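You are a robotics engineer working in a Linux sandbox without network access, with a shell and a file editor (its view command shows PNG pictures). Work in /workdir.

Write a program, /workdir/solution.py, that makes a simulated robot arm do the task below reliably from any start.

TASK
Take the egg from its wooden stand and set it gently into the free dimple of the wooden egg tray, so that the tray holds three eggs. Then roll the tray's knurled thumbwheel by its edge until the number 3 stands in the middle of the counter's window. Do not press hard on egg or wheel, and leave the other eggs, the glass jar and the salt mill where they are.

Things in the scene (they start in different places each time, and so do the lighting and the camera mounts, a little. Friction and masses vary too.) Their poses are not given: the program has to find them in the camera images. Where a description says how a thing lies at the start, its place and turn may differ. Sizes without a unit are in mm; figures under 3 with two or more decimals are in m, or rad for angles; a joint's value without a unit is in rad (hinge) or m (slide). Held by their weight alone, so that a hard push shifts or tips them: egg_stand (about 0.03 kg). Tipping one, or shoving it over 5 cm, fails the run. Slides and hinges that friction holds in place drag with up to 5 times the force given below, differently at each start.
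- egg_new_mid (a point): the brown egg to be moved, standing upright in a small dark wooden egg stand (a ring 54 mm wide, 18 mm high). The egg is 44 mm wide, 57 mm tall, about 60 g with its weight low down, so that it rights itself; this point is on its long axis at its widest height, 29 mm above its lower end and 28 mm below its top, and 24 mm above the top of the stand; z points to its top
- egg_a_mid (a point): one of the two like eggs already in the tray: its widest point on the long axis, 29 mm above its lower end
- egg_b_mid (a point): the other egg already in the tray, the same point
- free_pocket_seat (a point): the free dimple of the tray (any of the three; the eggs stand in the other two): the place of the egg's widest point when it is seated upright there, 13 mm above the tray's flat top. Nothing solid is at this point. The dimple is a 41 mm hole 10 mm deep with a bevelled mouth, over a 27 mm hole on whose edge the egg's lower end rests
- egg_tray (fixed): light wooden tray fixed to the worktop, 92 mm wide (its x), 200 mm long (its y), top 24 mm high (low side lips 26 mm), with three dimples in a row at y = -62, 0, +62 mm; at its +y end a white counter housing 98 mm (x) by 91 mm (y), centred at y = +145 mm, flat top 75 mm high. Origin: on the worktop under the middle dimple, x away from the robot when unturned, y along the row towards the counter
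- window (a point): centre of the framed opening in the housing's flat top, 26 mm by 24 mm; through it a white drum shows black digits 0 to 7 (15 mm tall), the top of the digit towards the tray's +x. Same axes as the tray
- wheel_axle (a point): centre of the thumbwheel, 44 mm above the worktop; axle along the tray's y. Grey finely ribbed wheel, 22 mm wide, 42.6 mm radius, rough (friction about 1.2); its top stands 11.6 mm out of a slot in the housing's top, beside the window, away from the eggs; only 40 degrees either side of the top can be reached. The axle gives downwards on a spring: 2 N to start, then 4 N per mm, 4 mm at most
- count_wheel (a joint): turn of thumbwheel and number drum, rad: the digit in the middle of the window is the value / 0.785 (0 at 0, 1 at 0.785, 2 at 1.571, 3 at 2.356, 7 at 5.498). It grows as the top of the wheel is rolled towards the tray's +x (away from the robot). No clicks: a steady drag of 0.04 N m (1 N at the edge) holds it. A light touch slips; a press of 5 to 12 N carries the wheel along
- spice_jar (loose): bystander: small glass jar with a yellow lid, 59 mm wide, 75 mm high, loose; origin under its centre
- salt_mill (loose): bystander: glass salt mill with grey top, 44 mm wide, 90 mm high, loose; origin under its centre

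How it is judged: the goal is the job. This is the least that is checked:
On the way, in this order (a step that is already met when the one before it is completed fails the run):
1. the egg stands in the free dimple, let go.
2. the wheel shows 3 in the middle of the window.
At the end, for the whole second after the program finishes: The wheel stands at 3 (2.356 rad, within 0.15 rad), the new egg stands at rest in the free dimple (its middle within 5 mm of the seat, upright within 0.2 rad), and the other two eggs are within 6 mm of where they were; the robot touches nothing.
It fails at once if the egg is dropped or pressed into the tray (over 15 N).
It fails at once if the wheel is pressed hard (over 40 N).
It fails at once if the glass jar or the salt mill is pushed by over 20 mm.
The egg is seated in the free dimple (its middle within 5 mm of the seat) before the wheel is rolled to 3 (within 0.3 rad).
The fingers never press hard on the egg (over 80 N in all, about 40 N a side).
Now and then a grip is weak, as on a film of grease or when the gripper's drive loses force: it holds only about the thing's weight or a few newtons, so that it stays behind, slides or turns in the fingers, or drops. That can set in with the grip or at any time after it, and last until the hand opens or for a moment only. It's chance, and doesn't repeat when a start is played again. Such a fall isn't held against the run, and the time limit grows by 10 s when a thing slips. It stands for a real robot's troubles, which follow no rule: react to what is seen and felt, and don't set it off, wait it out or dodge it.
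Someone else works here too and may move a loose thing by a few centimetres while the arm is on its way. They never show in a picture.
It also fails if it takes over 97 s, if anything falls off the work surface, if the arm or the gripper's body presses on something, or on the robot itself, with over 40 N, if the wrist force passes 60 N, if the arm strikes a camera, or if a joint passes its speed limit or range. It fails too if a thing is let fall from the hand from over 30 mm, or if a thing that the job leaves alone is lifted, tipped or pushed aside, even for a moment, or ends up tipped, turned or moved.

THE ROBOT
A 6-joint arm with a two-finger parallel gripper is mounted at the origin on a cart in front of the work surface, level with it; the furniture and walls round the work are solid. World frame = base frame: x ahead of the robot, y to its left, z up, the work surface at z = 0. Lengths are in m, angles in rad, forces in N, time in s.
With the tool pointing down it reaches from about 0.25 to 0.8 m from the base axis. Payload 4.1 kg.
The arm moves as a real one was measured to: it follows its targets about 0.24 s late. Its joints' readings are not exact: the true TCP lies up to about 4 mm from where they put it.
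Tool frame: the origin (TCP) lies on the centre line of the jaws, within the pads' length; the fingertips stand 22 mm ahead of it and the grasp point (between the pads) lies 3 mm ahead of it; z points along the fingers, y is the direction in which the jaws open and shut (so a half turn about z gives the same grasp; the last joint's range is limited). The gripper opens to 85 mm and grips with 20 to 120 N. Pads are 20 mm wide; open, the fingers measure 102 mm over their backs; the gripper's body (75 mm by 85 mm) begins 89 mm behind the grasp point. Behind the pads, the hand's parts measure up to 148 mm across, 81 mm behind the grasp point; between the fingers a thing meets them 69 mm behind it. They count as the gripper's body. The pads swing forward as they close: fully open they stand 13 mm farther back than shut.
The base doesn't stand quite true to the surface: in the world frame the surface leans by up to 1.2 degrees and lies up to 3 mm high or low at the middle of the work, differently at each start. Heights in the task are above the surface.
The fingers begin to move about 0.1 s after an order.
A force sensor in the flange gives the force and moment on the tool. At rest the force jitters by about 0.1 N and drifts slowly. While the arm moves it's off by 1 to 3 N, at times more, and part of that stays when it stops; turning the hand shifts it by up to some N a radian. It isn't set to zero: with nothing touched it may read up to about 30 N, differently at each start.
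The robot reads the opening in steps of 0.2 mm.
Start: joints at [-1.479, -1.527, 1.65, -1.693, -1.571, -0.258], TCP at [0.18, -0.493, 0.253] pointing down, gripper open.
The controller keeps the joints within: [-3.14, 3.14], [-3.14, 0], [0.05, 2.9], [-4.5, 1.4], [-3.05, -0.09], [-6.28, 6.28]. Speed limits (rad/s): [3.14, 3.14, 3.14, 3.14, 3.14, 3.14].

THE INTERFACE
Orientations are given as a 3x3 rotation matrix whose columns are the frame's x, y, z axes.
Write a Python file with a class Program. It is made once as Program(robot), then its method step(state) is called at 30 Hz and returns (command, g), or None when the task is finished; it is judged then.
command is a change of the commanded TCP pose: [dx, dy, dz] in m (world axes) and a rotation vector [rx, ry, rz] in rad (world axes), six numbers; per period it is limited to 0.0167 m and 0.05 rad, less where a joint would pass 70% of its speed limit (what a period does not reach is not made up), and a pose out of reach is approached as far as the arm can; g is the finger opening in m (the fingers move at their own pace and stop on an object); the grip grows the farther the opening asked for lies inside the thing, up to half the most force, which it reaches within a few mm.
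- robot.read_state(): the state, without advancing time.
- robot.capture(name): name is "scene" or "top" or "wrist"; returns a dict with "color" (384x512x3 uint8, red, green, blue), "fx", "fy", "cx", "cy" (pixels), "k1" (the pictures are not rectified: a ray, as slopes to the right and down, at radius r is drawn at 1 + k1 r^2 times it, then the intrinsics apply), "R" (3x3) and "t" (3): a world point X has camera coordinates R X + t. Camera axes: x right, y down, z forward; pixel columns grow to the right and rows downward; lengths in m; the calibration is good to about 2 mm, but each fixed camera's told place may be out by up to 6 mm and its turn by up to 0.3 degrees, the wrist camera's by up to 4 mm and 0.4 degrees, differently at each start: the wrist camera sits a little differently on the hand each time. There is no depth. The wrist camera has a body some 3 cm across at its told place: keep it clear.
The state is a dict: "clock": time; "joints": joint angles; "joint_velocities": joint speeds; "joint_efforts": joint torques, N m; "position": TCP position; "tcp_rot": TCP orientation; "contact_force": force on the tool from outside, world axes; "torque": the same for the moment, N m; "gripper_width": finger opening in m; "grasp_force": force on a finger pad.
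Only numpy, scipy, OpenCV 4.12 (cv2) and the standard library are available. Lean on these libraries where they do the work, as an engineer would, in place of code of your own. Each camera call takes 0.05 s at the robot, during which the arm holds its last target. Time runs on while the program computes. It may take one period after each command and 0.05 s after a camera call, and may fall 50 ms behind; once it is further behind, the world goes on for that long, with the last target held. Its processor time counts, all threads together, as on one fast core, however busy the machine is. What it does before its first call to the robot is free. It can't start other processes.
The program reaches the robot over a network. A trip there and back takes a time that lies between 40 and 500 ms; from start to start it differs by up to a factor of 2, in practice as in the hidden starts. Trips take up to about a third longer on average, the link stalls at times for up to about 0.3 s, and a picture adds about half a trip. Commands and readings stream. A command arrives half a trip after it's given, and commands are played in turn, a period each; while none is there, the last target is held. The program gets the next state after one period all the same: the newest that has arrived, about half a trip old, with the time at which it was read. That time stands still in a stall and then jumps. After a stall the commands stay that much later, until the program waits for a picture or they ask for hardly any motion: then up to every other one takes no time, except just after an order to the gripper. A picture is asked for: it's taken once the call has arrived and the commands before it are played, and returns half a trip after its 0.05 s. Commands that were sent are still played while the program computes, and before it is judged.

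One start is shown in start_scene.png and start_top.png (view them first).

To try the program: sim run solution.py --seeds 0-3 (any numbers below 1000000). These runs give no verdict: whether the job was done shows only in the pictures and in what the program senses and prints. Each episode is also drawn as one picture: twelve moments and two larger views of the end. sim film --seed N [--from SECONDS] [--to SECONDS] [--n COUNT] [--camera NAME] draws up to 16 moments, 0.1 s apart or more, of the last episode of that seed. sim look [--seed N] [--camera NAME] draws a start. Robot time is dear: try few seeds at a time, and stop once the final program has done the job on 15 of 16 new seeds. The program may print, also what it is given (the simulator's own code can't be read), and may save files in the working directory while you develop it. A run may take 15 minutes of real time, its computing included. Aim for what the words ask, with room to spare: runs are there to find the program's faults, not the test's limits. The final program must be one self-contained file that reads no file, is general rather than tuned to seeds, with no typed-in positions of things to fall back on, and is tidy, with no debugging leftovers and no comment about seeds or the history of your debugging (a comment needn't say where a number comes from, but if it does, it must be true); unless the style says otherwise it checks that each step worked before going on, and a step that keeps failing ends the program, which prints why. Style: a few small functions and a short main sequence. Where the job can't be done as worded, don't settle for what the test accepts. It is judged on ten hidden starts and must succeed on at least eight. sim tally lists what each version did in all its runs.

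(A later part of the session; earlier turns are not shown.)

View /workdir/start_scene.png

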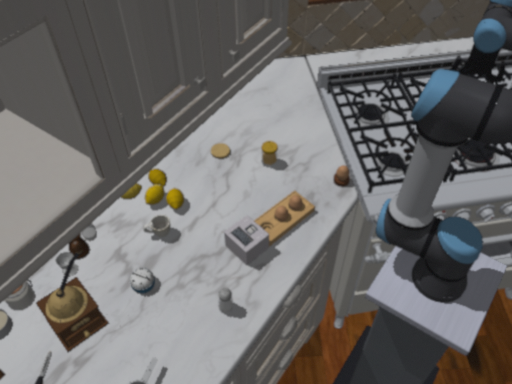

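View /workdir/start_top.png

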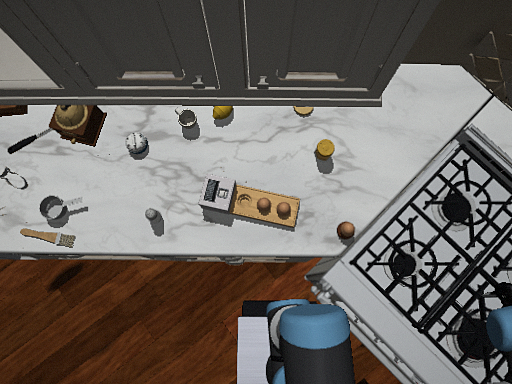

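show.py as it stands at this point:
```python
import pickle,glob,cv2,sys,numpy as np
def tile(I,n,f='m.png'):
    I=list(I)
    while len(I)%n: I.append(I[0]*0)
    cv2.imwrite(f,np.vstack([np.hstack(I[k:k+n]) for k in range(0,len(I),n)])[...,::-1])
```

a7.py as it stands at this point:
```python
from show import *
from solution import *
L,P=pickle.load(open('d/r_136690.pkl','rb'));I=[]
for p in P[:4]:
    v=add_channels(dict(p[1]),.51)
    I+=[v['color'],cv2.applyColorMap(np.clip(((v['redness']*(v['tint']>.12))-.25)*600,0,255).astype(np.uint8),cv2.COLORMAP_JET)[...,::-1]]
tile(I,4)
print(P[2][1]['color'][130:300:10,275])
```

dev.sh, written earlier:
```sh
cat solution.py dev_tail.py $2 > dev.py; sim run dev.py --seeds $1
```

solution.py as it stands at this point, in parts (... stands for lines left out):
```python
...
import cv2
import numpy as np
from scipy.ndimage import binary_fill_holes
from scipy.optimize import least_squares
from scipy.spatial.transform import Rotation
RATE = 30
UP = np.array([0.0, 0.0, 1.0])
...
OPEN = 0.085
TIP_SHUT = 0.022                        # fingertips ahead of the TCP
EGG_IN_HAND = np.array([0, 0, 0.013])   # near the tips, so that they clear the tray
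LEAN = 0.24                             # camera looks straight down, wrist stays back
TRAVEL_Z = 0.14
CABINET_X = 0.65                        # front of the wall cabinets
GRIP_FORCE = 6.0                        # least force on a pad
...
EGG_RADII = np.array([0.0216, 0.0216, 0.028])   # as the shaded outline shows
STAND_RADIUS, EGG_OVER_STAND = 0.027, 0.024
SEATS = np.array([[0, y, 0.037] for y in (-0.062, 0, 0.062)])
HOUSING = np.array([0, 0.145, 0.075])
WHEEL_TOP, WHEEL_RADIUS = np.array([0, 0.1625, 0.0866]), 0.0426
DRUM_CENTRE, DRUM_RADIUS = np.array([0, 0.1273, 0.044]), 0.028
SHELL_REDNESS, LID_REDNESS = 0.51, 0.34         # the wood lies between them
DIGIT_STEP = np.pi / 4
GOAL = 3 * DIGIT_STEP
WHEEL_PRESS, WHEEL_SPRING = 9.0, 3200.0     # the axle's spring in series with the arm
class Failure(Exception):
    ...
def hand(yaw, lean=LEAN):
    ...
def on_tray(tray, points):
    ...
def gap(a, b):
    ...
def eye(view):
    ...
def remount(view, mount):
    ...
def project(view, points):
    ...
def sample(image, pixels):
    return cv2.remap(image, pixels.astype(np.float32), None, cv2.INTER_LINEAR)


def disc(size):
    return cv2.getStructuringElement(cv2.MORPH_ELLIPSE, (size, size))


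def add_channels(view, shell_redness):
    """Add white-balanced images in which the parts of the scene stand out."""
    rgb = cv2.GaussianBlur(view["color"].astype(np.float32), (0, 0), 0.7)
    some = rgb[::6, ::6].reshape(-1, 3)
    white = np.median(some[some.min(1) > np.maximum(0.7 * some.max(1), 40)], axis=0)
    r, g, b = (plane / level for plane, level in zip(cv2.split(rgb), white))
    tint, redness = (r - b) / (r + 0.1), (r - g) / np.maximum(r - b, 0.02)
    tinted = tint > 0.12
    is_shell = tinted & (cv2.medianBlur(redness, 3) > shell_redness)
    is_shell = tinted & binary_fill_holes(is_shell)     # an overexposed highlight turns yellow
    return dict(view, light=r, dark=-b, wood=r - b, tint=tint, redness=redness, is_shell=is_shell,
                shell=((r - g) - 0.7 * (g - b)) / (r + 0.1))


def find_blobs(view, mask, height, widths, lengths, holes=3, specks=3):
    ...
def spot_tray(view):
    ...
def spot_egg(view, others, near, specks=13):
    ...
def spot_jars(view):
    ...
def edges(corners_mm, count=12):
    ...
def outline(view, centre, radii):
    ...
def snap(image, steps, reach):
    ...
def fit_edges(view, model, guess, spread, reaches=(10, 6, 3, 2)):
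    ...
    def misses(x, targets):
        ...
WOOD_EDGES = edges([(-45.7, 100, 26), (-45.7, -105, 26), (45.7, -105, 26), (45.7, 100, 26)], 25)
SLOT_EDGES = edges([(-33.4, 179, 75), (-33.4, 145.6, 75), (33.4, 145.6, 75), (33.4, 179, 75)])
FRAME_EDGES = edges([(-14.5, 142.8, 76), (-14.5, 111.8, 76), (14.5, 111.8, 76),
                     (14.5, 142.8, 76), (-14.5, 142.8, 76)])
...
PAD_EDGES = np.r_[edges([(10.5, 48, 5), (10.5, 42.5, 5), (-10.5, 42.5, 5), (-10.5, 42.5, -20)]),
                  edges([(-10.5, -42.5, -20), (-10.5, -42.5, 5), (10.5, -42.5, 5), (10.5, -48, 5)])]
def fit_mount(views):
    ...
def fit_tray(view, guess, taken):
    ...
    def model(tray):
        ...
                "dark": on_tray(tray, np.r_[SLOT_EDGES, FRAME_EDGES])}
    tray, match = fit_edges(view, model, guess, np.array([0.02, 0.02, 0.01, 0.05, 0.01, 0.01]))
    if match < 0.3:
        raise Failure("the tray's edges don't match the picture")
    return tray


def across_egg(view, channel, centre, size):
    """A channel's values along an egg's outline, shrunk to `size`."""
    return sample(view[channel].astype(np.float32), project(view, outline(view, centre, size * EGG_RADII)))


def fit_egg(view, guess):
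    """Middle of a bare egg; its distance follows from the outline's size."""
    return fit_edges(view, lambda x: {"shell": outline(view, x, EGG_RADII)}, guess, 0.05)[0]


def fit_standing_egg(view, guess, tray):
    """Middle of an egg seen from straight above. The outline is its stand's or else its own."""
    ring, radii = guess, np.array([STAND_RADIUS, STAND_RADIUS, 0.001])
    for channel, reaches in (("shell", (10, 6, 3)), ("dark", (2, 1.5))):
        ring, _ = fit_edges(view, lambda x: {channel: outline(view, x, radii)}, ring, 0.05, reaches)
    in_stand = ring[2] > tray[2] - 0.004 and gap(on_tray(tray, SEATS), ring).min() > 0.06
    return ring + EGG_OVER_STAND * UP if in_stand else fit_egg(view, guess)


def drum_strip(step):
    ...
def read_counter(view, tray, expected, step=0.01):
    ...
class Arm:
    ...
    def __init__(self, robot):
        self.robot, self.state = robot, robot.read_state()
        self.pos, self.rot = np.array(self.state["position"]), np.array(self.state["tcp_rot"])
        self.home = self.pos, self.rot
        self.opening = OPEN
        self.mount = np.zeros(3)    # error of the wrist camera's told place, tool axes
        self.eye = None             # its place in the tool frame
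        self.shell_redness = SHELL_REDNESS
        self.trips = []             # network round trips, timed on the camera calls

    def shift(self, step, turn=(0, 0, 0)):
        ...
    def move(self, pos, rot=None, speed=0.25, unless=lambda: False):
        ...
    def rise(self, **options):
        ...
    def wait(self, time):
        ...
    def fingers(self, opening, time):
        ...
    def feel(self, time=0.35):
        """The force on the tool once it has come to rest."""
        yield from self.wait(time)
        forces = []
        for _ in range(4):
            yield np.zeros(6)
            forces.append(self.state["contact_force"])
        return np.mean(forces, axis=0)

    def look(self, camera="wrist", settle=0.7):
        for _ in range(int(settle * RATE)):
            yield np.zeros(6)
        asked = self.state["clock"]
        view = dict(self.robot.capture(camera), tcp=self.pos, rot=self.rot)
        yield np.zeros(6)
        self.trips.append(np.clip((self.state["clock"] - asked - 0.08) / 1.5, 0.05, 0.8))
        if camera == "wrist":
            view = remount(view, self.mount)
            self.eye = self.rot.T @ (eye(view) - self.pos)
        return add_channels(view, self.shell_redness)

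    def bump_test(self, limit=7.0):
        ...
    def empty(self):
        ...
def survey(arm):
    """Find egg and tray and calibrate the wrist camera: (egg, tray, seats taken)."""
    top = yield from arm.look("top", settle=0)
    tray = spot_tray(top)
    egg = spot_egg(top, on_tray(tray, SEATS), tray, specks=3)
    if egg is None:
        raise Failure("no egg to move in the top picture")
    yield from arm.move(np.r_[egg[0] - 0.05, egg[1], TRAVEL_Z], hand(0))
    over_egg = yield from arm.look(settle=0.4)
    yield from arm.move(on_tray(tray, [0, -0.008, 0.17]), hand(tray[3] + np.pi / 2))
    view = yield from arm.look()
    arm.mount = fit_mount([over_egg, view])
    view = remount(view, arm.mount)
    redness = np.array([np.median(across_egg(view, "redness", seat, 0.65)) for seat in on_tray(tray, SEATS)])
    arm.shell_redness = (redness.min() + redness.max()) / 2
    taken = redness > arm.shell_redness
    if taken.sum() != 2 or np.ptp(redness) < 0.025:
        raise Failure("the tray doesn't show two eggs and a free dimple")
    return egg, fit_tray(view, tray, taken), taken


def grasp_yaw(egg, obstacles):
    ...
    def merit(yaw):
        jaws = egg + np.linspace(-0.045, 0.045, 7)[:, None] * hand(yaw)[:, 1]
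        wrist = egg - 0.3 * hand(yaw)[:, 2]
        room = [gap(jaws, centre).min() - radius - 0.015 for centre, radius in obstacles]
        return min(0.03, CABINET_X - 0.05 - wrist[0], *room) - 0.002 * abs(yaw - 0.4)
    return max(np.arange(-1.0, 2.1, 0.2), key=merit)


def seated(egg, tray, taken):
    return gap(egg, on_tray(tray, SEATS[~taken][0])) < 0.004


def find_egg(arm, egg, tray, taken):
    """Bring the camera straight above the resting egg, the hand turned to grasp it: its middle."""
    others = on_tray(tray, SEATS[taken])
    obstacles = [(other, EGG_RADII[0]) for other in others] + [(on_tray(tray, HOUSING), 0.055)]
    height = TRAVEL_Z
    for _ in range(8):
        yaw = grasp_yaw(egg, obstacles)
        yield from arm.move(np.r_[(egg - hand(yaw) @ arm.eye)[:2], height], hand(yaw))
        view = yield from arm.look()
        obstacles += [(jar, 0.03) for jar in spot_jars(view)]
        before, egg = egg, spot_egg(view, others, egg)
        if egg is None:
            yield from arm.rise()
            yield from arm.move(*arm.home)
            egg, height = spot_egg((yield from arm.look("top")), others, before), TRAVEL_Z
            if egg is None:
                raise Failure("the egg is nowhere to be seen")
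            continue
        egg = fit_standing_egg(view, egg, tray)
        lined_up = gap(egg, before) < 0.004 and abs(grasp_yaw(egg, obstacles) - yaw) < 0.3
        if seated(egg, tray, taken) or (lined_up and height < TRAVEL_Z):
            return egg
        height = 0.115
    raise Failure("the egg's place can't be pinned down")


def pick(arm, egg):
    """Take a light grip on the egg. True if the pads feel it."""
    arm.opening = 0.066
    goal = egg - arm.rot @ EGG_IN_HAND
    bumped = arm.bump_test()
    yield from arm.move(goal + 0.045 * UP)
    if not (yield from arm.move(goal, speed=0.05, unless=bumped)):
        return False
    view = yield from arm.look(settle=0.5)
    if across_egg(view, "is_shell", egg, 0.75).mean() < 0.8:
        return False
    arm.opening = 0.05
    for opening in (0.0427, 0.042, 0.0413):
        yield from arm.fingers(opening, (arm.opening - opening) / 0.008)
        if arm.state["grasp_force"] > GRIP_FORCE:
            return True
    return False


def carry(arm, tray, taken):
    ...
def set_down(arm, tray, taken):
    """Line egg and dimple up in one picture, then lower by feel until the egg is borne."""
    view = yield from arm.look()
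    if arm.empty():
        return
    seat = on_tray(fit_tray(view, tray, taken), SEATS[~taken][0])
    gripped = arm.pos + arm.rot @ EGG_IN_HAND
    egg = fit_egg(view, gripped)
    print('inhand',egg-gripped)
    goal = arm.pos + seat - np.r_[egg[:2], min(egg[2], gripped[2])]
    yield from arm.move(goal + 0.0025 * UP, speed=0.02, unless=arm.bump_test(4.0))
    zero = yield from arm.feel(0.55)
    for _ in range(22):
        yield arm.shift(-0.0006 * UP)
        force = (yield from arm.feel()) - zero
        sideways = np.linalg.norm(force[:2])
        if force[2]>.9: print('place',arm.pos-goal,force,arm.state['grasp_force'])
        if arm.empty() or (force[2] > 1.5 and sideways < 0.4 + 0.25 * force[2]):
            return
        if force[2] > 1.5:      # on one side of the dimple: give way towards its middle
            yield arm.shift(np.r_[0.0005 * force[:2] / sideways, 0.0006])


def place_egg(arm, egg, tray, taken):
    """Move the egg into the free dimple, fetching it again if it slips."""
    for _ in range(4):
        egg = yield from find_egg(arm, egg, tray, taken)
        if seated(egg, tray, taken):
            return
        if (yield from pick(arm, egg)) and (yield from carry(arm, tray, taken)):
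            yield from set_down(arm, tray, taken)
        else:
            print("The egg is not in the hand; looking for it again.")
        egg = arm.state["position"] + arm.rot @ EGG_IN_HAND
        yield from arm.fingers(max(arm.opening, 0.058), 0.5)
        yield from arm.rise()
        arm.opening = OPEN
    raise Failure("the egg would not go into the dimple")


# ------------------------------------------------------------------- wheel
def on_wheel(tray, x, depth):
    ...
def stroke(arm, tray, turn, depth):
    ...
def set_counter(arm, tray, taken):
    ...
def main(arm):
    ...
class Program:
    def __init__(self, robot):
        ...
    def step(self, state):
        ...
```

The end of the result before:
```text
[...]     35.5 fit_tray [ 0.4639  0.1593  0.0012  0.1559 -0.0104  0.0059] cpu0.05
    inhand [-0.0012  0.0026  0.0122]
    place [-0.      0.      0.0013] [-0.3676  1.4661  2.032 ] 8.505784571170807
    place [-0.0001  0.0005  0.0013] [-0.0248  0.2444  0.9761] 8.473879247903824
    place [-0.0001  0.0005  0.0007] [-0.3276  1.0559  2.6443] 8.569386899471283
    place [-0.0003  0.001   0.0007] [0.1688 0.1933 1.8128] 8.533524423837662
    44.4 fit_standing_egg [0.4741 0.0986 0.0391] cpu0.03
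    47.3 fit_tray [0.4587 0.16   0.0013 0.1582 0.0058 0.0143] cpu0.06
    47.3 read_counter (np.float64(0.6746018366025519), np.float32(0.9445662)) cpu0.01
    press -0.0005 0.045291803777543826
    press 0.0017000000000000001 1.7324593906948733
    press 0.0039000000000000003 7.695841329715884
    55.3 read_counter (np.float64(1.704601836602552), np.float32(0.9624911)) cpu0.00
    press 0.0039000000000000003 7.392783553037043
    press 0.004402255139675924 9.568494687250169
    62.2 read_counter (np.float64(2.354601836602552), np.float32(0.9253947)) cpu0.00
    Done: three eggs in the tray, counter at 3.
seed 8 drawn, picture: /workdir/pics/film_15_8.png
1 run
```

```bash
cd /workdir; cat > a7.py <<'E'
from show import *
from solution import *
I=[]
for p in pickle.load(open('d/r_746657.pkl','rb'))[1][2:3]+pickle.load(open('d/r_741648.pkl','rb'))[1][6:11]:
    v=add_channels(dict(p[1]),.51)
    I+=[v['color'],cv2.applyColorMap(np.clip(((v['redness']*(v['tint']>.12))-.25)*600,0,255).astype(np.uint8),cv2.COLORMAP_JET)[...,::-1]]
tile(I,4)
E
python3 a7.py
```

View /workdir/m.png

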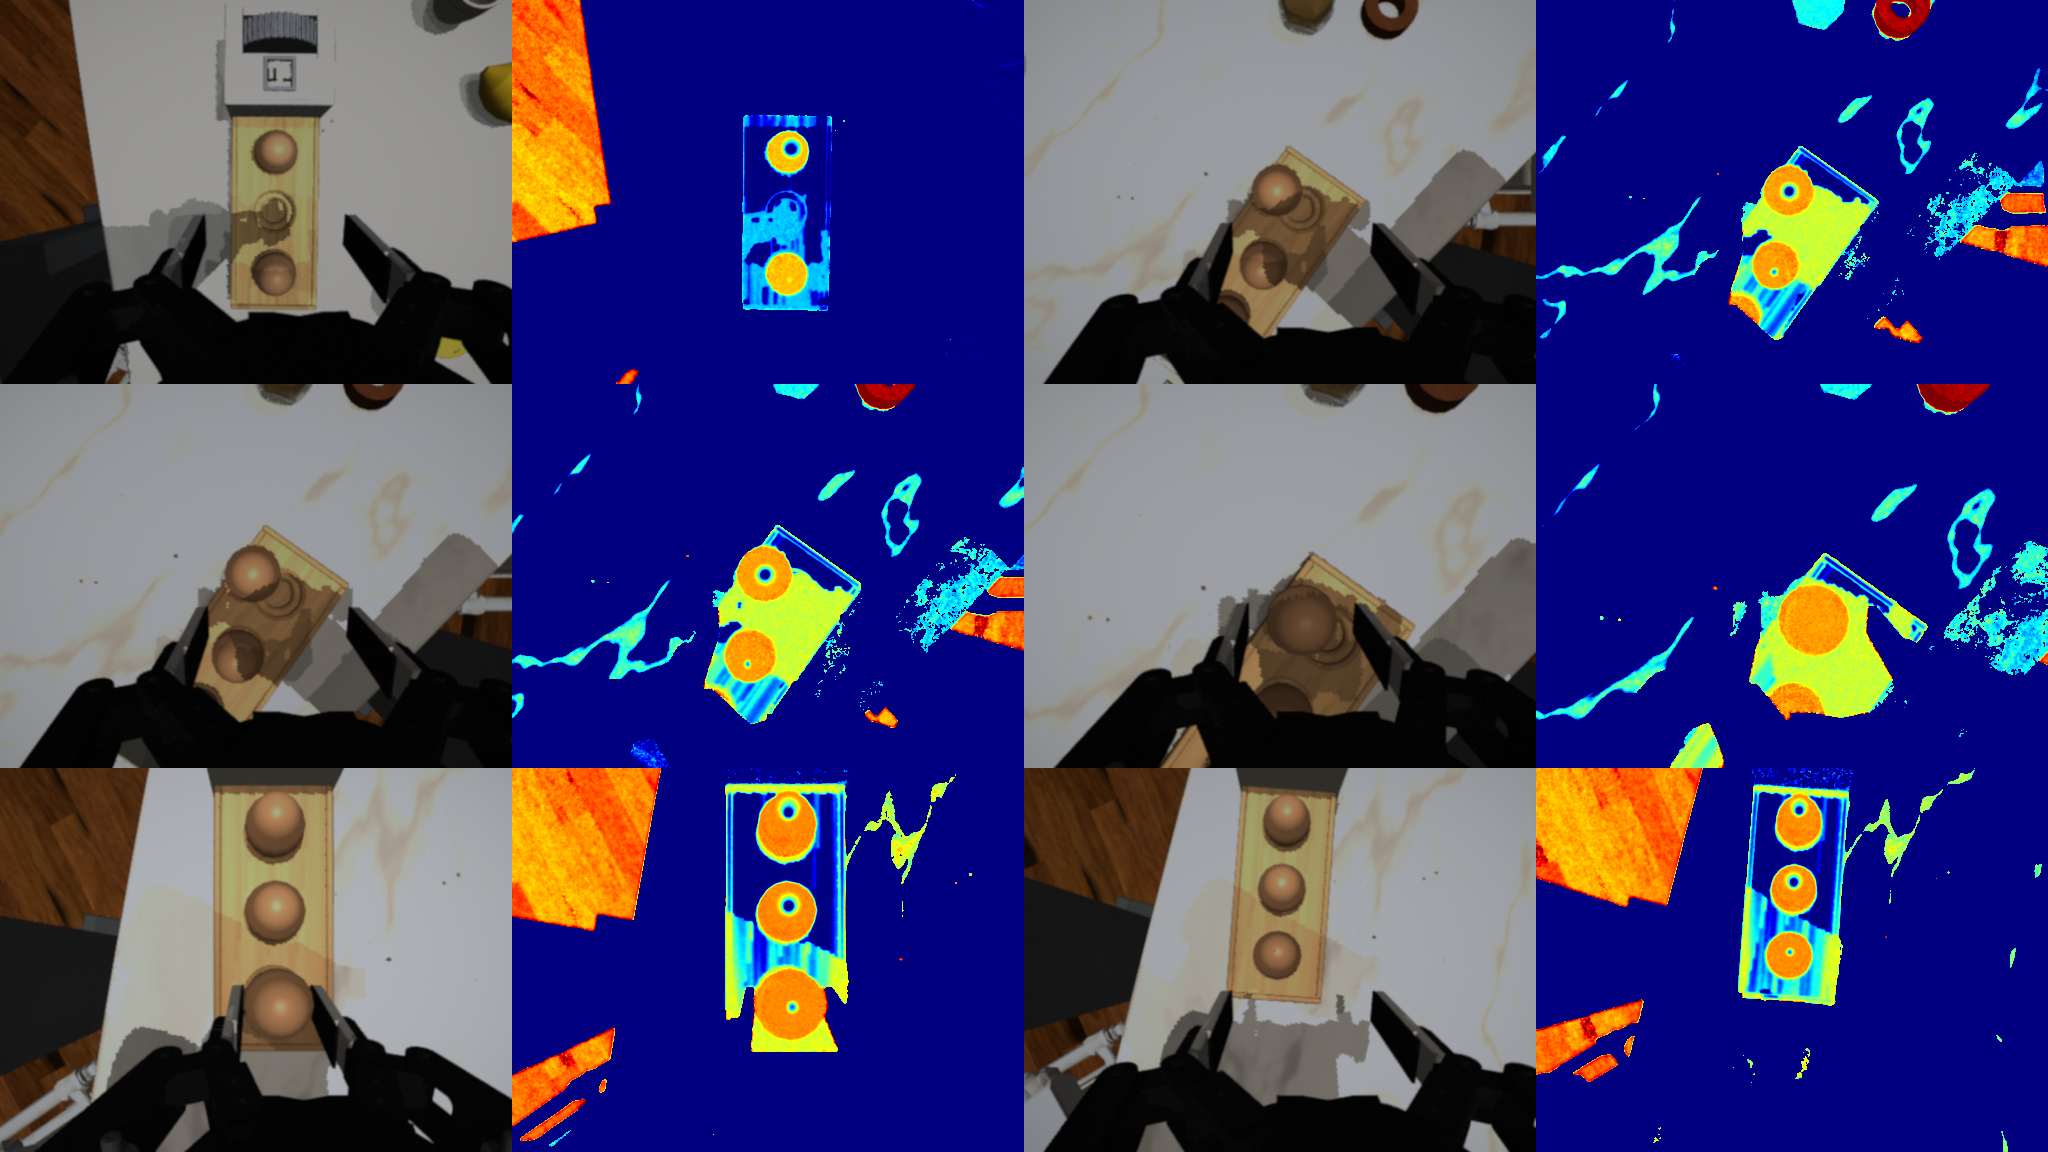

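```bash
cd /workdir; python3 - <<'E'
s=open('solution.py').read()
def rep(a,b):
    global s
    assert a in s,a
    s=s.replace(a,b)
rep('''    return dict(view, light=r, dark=-b, wood=r - b, tint=tint, redness=redness, is_shell=is_shell,
                shell=((r - g) - 0.7 * (g - b)) / (r + 0.1))''','''    brown = ((r - g) - 0.7 * (g - b)) / (r + 0.1)
    shell = cv2.GaussianBlur(np.where(is_shell, tint, 0), (0, 0), 0.7)
    return dict(view, light=r, dark=-b, wood=r - b, tint=tint, redness=redness,
                brown=brown, shell=shell, is_shell=is_shell)''')
rep('(("shell", (10, 6, 3))','(("brown", (10, 6, 3))')
a=s.index('def across_egg');b=s.index('def fit_egg')
s=s[:a]+'''def across_egg(view, channel, centre):
    """A channel's values inside the outline that an egg at this place would have."""
    rings = [outline(view, centre, size * EGG_RADII) for size in (0.4, 0.6, 0.75)]
    return sample(view[channel].astype(np.float32), project(view, np.concatenate(rings)))


def read_seats(view, tray):
    """Which dimples hold an egg, and the redness that parts shell from wood in this light."""
    redness = np.array([np.percentile(across_egg(view, "redness", seat), 75)
                        for seat in on_tray(tray, SEATS)])
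    wood, shell, _ = np.sort(redness)
    if shell - wood < 0.025:
        raise Failure("the tray doesn't show two eggs and a free dimple")
    return redness > wood, shell - min(0.05, (shell - wood) / 2)


'''+s[b:]
a=s.index('    view = remount(view, arm.mount)\n');b=s.index('    return egg, fit_tray')
s=s[:a]+'''    taken, arm.shell_redness = read_seats(view, tray)
    view = add_channels(remount(view, arm.mount), arm.shell_redness)
'''+s[b:]
rep('egg, 0.75).mean() < 0.8','egg).mean() < 0.9')
rep('''        return min(0.03, CABINET_X - 0.05 - wrist[0], *room) - 0.002 * abs(yaw - 0.4)
    return max(np.arange(-1.0, 2.1, 0.2), key=merit)''','''        room.append(CABINET_X - 0.05 - wrist[0])
        return np.linalg.norm(np.maximum(0.03 - np.array(room), 0)) + 0.002 * abs(yaw - 0.8)
    return min(np.arange(-0.8, 2.5, 0.2), key=cost)''')
rep('def merit','def cost')
rep('''0.015 for centre, radius in obstacles]''','''0.015 for centre, radius in obstacles
                if gap(egg, centre) > 0.02]''')
rep('def find_egg(arm, egg, tray, taken):','def find_egg(arm, egg, tray, taken, obstacles):')
rep('''    obstacles = [(other, EGG_RADII[0]) for other in others] + [(on_tray(tray, HOUSING), 0.055)]
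    height = TRAVEL_Z
''','''    height, jars = TRAVEL_Z, []
''')
rep("        yaw = grasp_yaw(egg, obstacles)","        yaw = grasp_yaw(egg, obstacles + jars)")
rep("abs(grasp_yaw(egg, obstacles) - yaw)","abs(grasp_yaw(egg, obstacles + jars) - yaw)")
rep("obstacles += [(jar, 0.03) for jar in spot_jars(view)]","jars = [(jar, 0.03) for jar in spot_jars(view) if gap(on_tray(tray, SEATS), jar).min() > 0.06] or jars")
rep('''    for _ in range(4):
        egg = yield from find_egg(arm, egg, tray, taken)
        if seated(egg, tray, taken):
            return
''','''    obstacles = [(other, EGG_RADII[0]) for other in on_tray(tray, SEATS[taken])]
    obstacles.append((on_tray(tray, HOUSING), 0.055))
    egg = yield from find_egg(arm, egg, tray, taken, obstacles)
    obstacles.append((egg, STAND_RADIUS))
    for _ in range(4):
''')
rep('''        arm.opening = OPEN
    raise''','''        arm.opening = OPEN
        egg = yield from find_egg(arm, egg, tray, taken, obstacles)
        if seated(egg, tray, taken):
            return
    raise''')
open('solution.py','w').write(s)
E
cat > a8.py <<'E'
from show import *
from solution import *
import os
np.set_printoptions(precision=1,suppress=True,linewidth=200)
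for f in sorted(glob.glob('d/r_*'),key=os.path.getmtime):
    L,P=pickle.load(open(f,'rb'))
    V=lambda p,m=np.zeros(3),k=.51: add_channels(remount(dict(p[1],tcp=p[2],rot=p[3]),m),k)
    t0=spot_tray(V(P[0]));m=fit_mount([V(P[1]),V(P[2])]);tk,k=read_seats(V(P[2]),t0);t=fit_tray(V(P[2],m,k),t0,tk)
    print(f,tk*1,'%.3f'%k,(t-t0)[:4]*1e3,end=' ')
    for p in P:
        if L[min(p[4],len(L)-1)][0]['grasp_force']>3 and p[2][2]<.1:
            v=V(p,m,k);g=p[2]+p[3]@EGG_IN_HAND;t2=fit_tray(v,t,tk)
            print('seat',(on_tray(t2,SEATS[~tk][0])-on_tray(t,SEATS[~tk][0]))*1e3,'egg',(fit_egg(v,g)-g)*1e3,end='')
    print()
E
python3 a8.py
```

```text
d/r_331268.pkl [0 1 1] 0.506 [  3.6   7.5  -1.1 -14.1] seat [0.7 0.6 0.1] egg [ 0.9 -1.7  3. ]
d/r_975669.pkl [1 0 1] 0.500 [ -0.7   1.5   3.1 -17.7] seat [-0.4 -0.4  0.8] egg [-0.1 -0.4 -0.4]
d/r_495730.pkl [1 1 0] 0.519 [  0.2  -3.7   1.8 -18.3] seat [-1.6 -0.4  1.6] egg [-0.3 -1.3 -0.5]
d/r_438961.pkl [0 1 1] 0.507 [  4.    8.9   2.1 -24.9] seat [ 0.7 -0.  -0.4] egg [ 0.5 -0.8 -1. ]
d/r_838414.pkl [0 1 1] 0.509 [ -1.4  -3.    3.9 -11.9] seat [ 0.6 -0.4  1.3] egg [ 0.4 -0.4 -2.1]
d/r_892779.pkl [1 1 0] 0.503 [ 1.6  5.5  1.9 -8. ] seat [-1.7 -0.4  1.6] egg [ 0.4 -0.1 -0.1]
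d/r_617779.pkl [1 0 1] 0.503 [ 5.   6.3  0.1 -4.6] seat [-0.5  0.2  0.4] egg [ 1.2 -0.5 -4. ]
d/r_136690.pkl [1 0 1] 0.491 [ 9.2 -4.7  2.4 -7.4] 
d/r_196601.pkl [0 1 1] 0.546 [  8.9   4.7   3.7 -11.2] seat [1.  0.4 1.5] egg [ 0.9 -1.7 -8.6]
d/r_746657.pkl [1 0 1] 0.491 [ 9.3 -5.4  3.2 -7.8] 
d/r_741648.pkl [0 1 1] 0.534 [  3.9   4.8   1.6 -15.9] seat [ 0.7  0.1 -0.2] egg [ 0.3 -0.6  0.4]
```

```bash
cd /workdir; cat > a9.py <<'E'
from show import *
from solution import *
import os
np.set_printoptions(precision=1,suppress=True,linewidth=200);I=[]
for f in sorted(glob.glob('d/r_*'),key=os.path.getmtime):
    L,P=pickle.load(open(f,'rb'))
    V=lambda p,m=np.zeros(3),k=.51: add_channels(remount(dict(p[1],tcp=p[2],rot=p[3]),m),k)
    t0=spot_tray(V(P[0]));m=fit_mount([V(P[1]),V(P[2])]);tk,k=read_seats(V(P[2]),t0)
    for p in P:
        if L[min(p[4],len(L)-1)][0]['grasp_force']>3 and p[2][2]<.1:
            v=V(p,m,k);g=p[2]+p[3]@EGG_IN_HAND
            v['b0']=np.maximum(v['brown'],0.02)
            keep=abs((outline(v,g,EGG_RADII)[:,0]-g)@p[3][:,1])<.017
            e=fit_egg(v,g)
            F=lambda c,x,r,kp=slice(None): fit_edges(v,lambda x:{c:outline(v,x,EGG_RADII)[kp]},x,.05,r)[0]
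            print(f,*[(x-g)*1e3 for x in(e,F('b0',g,(10,6,3,2)),F('b0',e,(2,1.5)),F('b0',e,(2,1.5),keep),F('shell',e,(2,1.5),keep))])
            for a in(v['color'],np.dstack([np.clip(v['brown']*1800,0,255)]*3),np.dstack([v['shell']*400]*3)):
                im=cv2.resize(a[180:290,225:335].astype(np.uint8),None,fx=3,fy=3)
                for q in project(v,outline(v,e,EGG_RADII))[:,0]: cv2.circle(im,tuple(((q-(225,180)+.5)*3).astype(int)),1,(0,255,0))
                I.append(im)
tile(I,6)
E
python3 a9.py
```

View /workdir/m.png

```text
d/r_331268.pkl [ 0.9 -1.7  3. ] [ 0.9 -1.6  4.2] [ 0.9 -1.6  4.1] [ 1.  -1.6  3.8] [ 1.2 -1.8  1.6]
d/r_975669.pkl [-0.1 -0.4 -0.4] [-0.1 -0.3  0.2] [-0.  -0.3  0.1] [-0.1 -0.4 -0.3] [-0.  -0.6 -1.1]
d/r_495730.pkl [-0.3 -1.3 -0.5] [-0.2 -1.3  0.2] [-0.2 -1.3 -0.2] [-0.2 -1.3 -0.4] [-0.3 -1.4 -1. ]
d/r_438961.pkl [ 0.5 -0.8 -1. ] [ 0.3 -0.6  0.3] [ 0.2 -0.6  0.2] [ 0.3 -0.6  0. ] [ 0.6 -1.2 -2.7]
d/r_838414.pkl [ 0.4 -0.4 -2.1] [ 0.3 -0.2 -1.6] [ 0.3 -0.2 -1.7] [ 0.4 -0.3 -2.1] [ 0.5 -0.5 -2.9]
d/r_892779.pkl [ 0.4 -0.1 -0.1] [ 0.5 -0.1  0.5] [ 0.5 -0.1  0.6] [ 0.4 -0.2  0. ] [ 0.4 -0.2 -0.7]
d/r_617779.pkl [ 1.2 -0.5 -4. ] [ 0.9 -0.4 -3. ] [ 1.1 -0.4 -3.7] [ 1.1 -0.5 -4.3] [ 1.3 -0.6 -5.2]
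d/r_196601.pkl [ 0.9 -1.7 -8.6] [ 0.4 -0.4 -0.5] [ 0.5 -0.4 -0.4] [ 0.5 -0.6 -1.3] [ 1.  -1.8 -8.6]
d/r_741648.pkl [ 0.3 -0.6  0.4] [-0.8  2.2 10.4] [ 0.2 -0.4  1.1] [ 0.5 -0.5  0.5] [ 0.3 -0.6  0.4]
```

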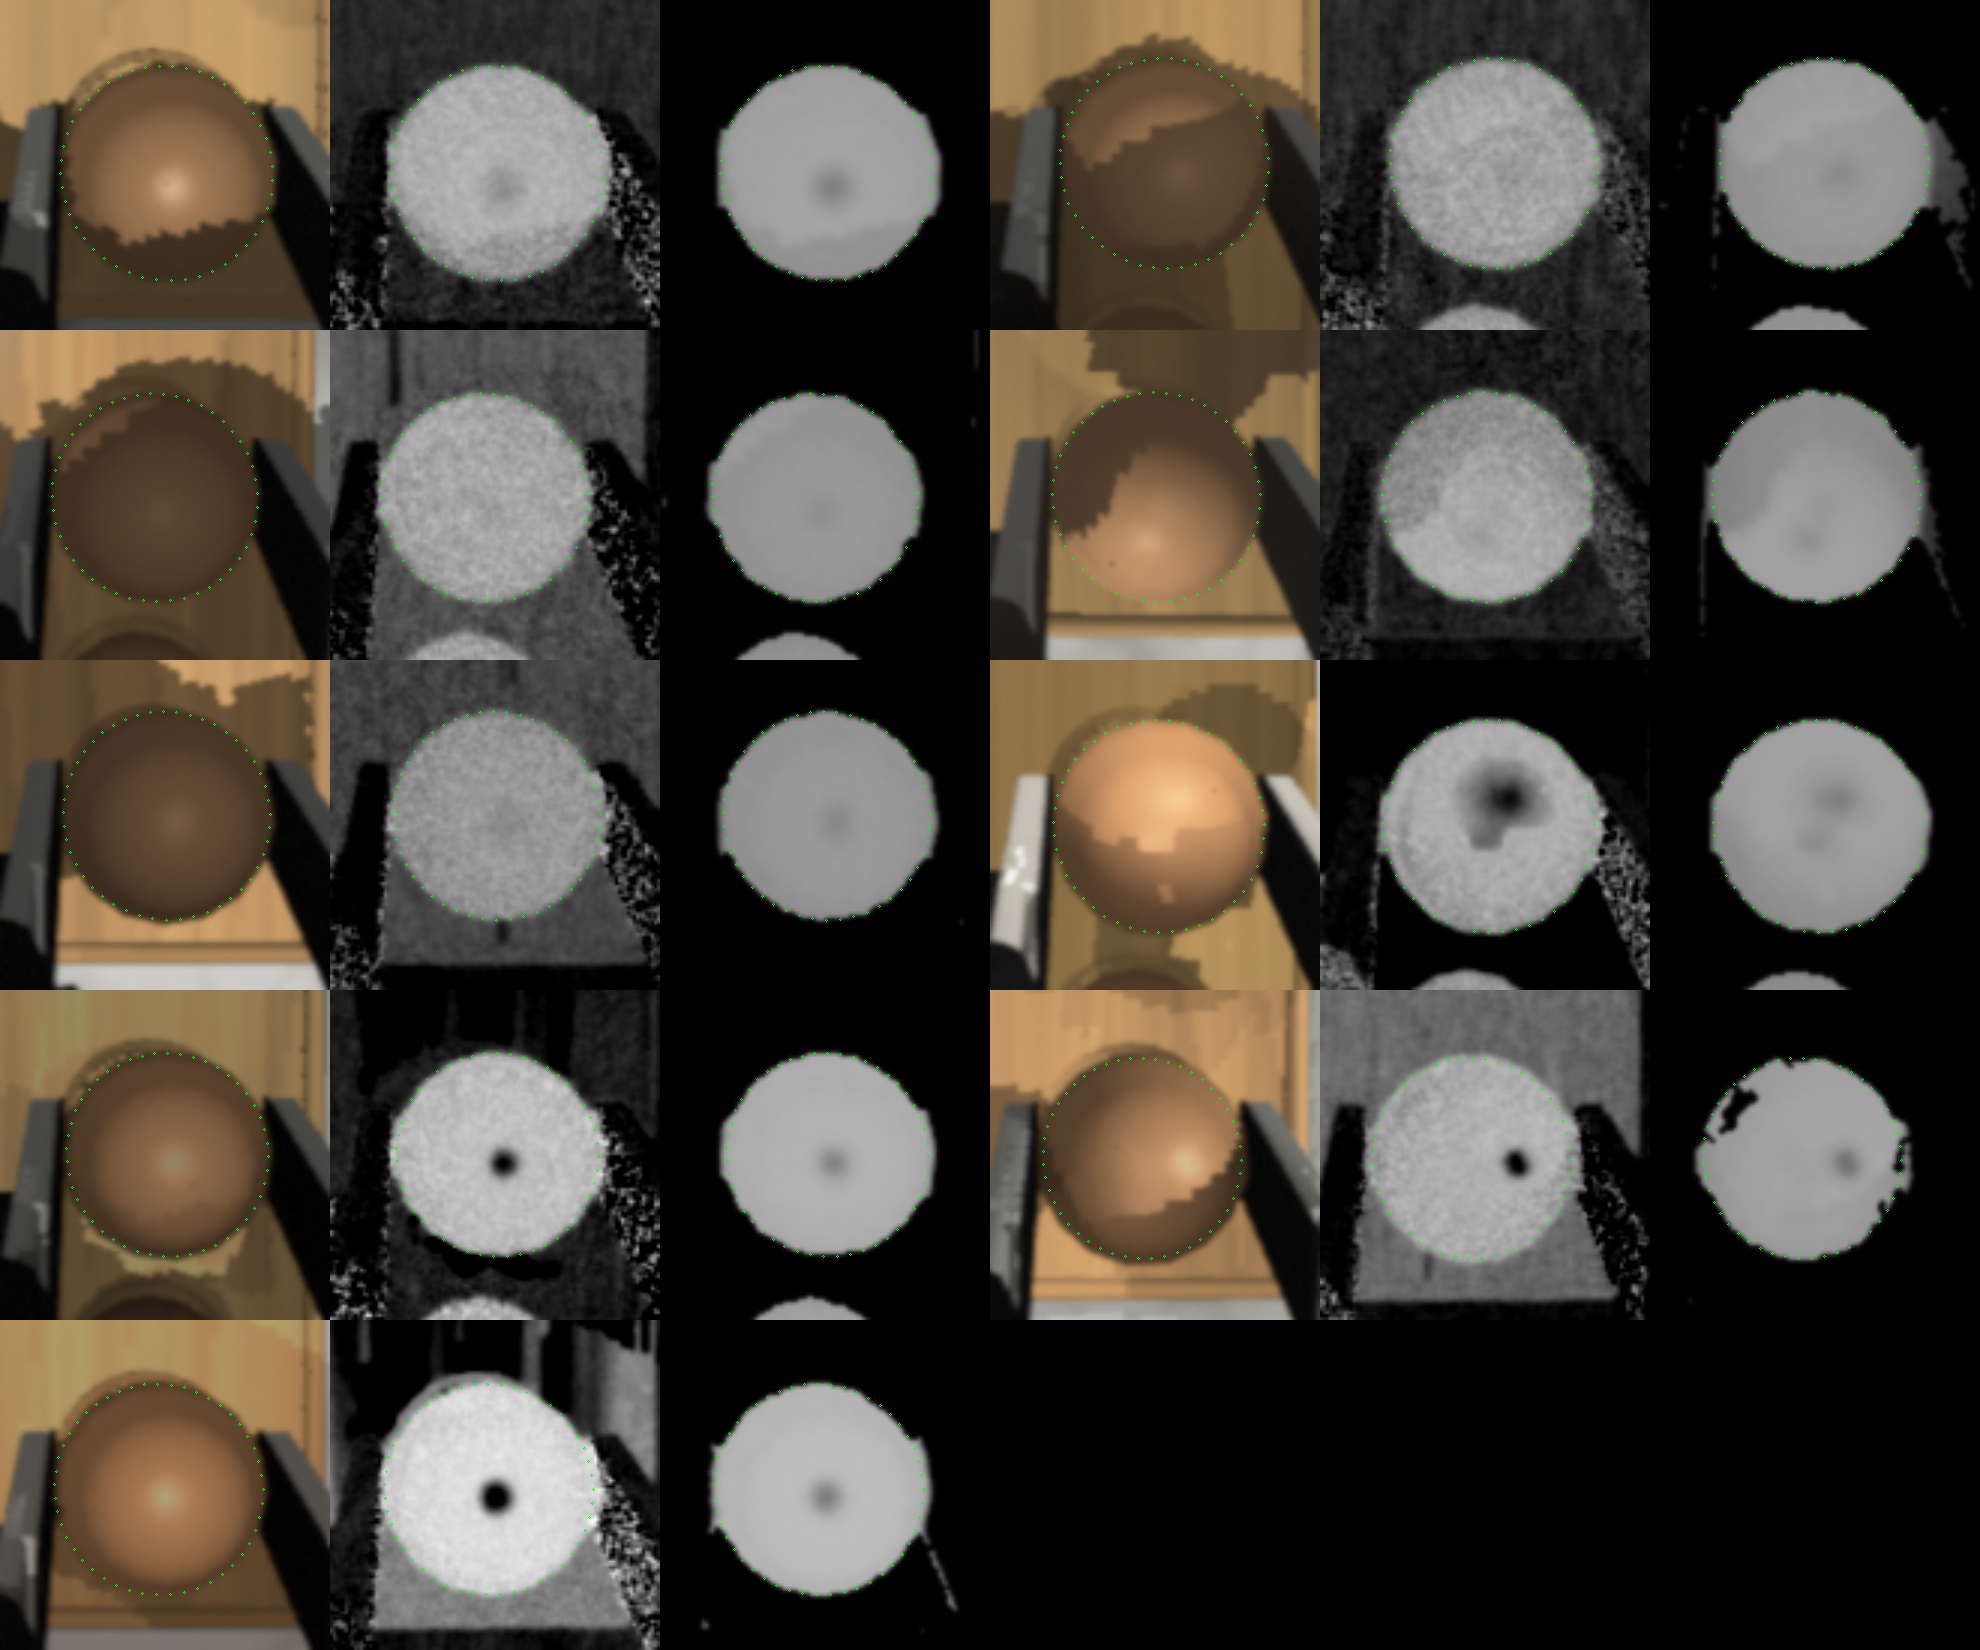

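```bash
cd /workdir; python3 - <<'E'
s=open('solution.py').read()
def rep(a,b):
    global s
    assert a in s,a
    s=s.replace(a,b)
rep('''def add_channels(view, shell_redness):''','''def white_of(view):
    """Colour of the picture's pale parts, mostly worktop."""
    some = view["color"][::4, ::4].reshape(-1, 3).astype(np.float32)
    return np.median(some[some.min(1) > np.maximum(0.7 * some.max(1), 40)], axis=0)


def add_channels(view, white=None, shell_redness=SHELL_REDNESS):''')
rep('''    some = rgb[::6, ::6].reshape(-1, 3)
    white = np.median(some[some.min(1) > np.maximum(0.7 * some.max(1), 40)], axis=0)
''','''    white = white_of(view) if white is None else white
''')
rep('brown = ((r - g) - 0.7 * (g - b)) / (r + 0.1)','brown = np.maximum(((r - g) - 0.7 * (g - b)) / (r + 0.1), 0.01)')
rep('''    return fit_edges(view, lambda x: {"shell": outline(view, x, EGG_RADII)}, guess, 0.05)[0]
''','''    return fit_outline(view, guess, EGG_RADII, "shell", "brown")
''')
rep('''def fit_egg(''','''def fit_outline(view, centre, radii, coarse, fine):
    """Centre of an ellipsoid from its outline, found in one channel and refined in another."""
    for channel, reaches in ((coarse, (10, 6, 3)), (fine, (2, 1.5))):
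        centre, _ = fit_edges(view, lambda x: {channel: outline(view, x, radii)}, centre, 0.05, reaches)
    return centre


def fit_egg(''')
a=s.index('    ring, radii = guess');b=s.index('    in_stand =')
s=s[:a]+'    ring = fit_outline(view, guess, np.array([STAND_RADIUS, STAND_RADIUS, 0.001]), "brown", "dark")\n'+s[b:]
rep('        self.shell_redness = SHELL_REDNESS\n','        self.colours = {}           # how white and eggshell look to it\n')
rep('''        if camera == "wrist":
            view = remount(view, self.mount)
            self.eye = self.rot.T @ (eye(view) - self.pos)
        return add_channels(view, self.shell_redness)''','''        if camera != "wrist":
            return add_channels(view)
        view = remount(view, self.mount)
        self.eye = self.rot.T @ (eye(view) - self.pos)
        return add_channels(view, **self.colours)''')
rep('''    taken, arm.shell_redness = read_seats(view, tray)
    view = add_channels(remount(view, arm.mount), arm.shell_redness)''','''    taken, shell_redness = read_seats(view, tray)
    arm.colours = {"white": white_of(view), "shell_redness": shell_redness}
    view = add_channels(remount(view, arm.mount), **arm.colours)''')
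rep('''    goal = arm.pos + seat - np.r_[egg[:2], min(egg[2], gripped[2])]
''','''    sunk = max(gripped[2] - egg[2] - 0.0015, 0)     # how far it has slid down in the fingers
    goal = arm.pos + seat - np.r_[egg[:2], gripped[2] - sunk]
''')
open('solution.py','w').write(s)
E
sed -i 's/k=.51: add_channels(remount(dict(p\[1\],tcp=p\[2\],rot=p\[3\]),m),k)/k=.51: add_channels(remount(dict(p[1],tcp=p[2],rot=p[3]),m),None if p[0]=="top" else white_of(P[2][1]),k)/' a8.py; python3 a8.py; sh dev.sh 24 t_table.py
```

```text
d/r_331268.pkl [0 1 1] 0.501 [  3.6   7.6  -1.1 -14.2] seat [0.6 0.6 0.1] egg [ 0.9 -1.5  4.4]
d/r_975669.pkl [1 0 1] 0.496 [ -0.7   1.5   2.9 -17.6] seat [-0.4 -0.4  0.8] egg [-0.  -0.3  0. ]
d/r_495730.pkl [1 1 0] 0.512 [  0.4  -3.5   1.6 -18.2] seat [-1.6 -0.4  1.7] egg [-0.  -1.2 -0.3]
d/r_438961.pkl [0 1 1] 0.506 [  4.    8.7   2.3 -23.4] seat [ 0.8  0.  -0.3] egg [ 0.2 -0.9  0.6]
d/r_838414.pkl [0 1 1] 0.506 [ -1.4  -2.9   3.7 -11.7] seat [ 0.5 -0.5  1.5] egg [ 0.3 -0.2 -1.7]
d/r_892779.pkl [1 1 0] 0.507 [  1.5   6.4   1.7 -12.3] seat [-1.7 -0.4  1.6] egg [0.4 1.  1.3]
d/r_617779.pkl [1 0 1] 0.508 [ 4.9  6.5  0.1 -4.7] seat [-0.5  0.1  0.5] egg [ 0.9 -0.4 -2.6]
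d/r_136690.pkl [1 0 1] 0.490 [ 9.2 -4.8  2.5 -7.2] 
d/r_196601.pkl [0 1 1] 0.552 [  8.9   4.5   3.8 -12.4] seat [ 1.  -0.4  0.7] egg [ 0.6 -0.4 -0.1]
d/r_746657.pkl [1 0 1] 0.490 [ 9.3 -5.4  3.3 -8.1] 
d/r_741648.pkl [0 1 1] 0.533 [  3.8   5.    1.7 -15.8] seat [0.7 0.2 0.1] egg [ 0.2 -0.4  1.2]
seed 24: ran (63.64 s, 0.31 s of it while the program computed)
  peaks (forces smoothed over 0.04 s; joint_speed as a share of its limit): {'wrist_N': 10.23, 'joint_speed': 0.53}
  printed:
    d/r_530449.pkl
    5.3 fit_mount [-0.0022  0.003  -0.0027] cpu0.03
    5.3 fit_tray [ 0.5335  0.1356  0.0032 -0.1668 -0.0087  0.0276] cpu0.06
    8.1 fit_standing_egg [ 0.555  -0.2602  0.0365] cpu0.02
    9.5 fit_standing_egg [ 0.5548 -0.2598  0.0374] cpu0.02
    The egg is not in the hand; looking for it again.
    19.6 fit_standing_egg [ 0.51   -0.2199  0.0223] cpu0.03
    20.9 fit_standing_egg [ 0.5098 -0.22    0.0227] cpu0.04
    30.4 fit_tray [ 0.5333  0.1348  0.0051 -0.1699 -0.013   0.0263] cpu0.07
    inhand [ 0.0001 -0.0013  0.0006]
    place [-0.     -0.     -0.0053] [-1.6338 -0.7163  5.1988] 11.957974338292843
    place [-0.0005 -0.0002 -0.0053] [1.2323 0.2545 3.5137] 10.234487476482172
    45.6 fit_standing_egg [0.5334 0.1343 0.031 ] cpu0.03
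    48.5 fit_tray [ 0.532   0.1349  0.0032 -0.1663 -0.019   0.0191] cpu0.05
    48.5 read_counter (np.float64(1.164601836602552), np.float32(0.96313804)) cpu0.01
    press -0.0005 0.656993445801263
    press 0.0017000000000000001 6.241431772688031
    press 0.0025620525710349906 8.915394378732364
    56.5 read_counter (np.float64(2.2146018366025517), np.float32(0.91382515)) cpu0.00
    press 0.0025620525710349906 9.5900829025379
    62.0 read_counter (np.float64(2.3646018366025516), np.float32(0.8501935)) cpu0.00
    Done: three eggs in the tray, counter at 3.
seed 24 drawn, picture: /workdir/pics/film_16_24.png
1 run
```

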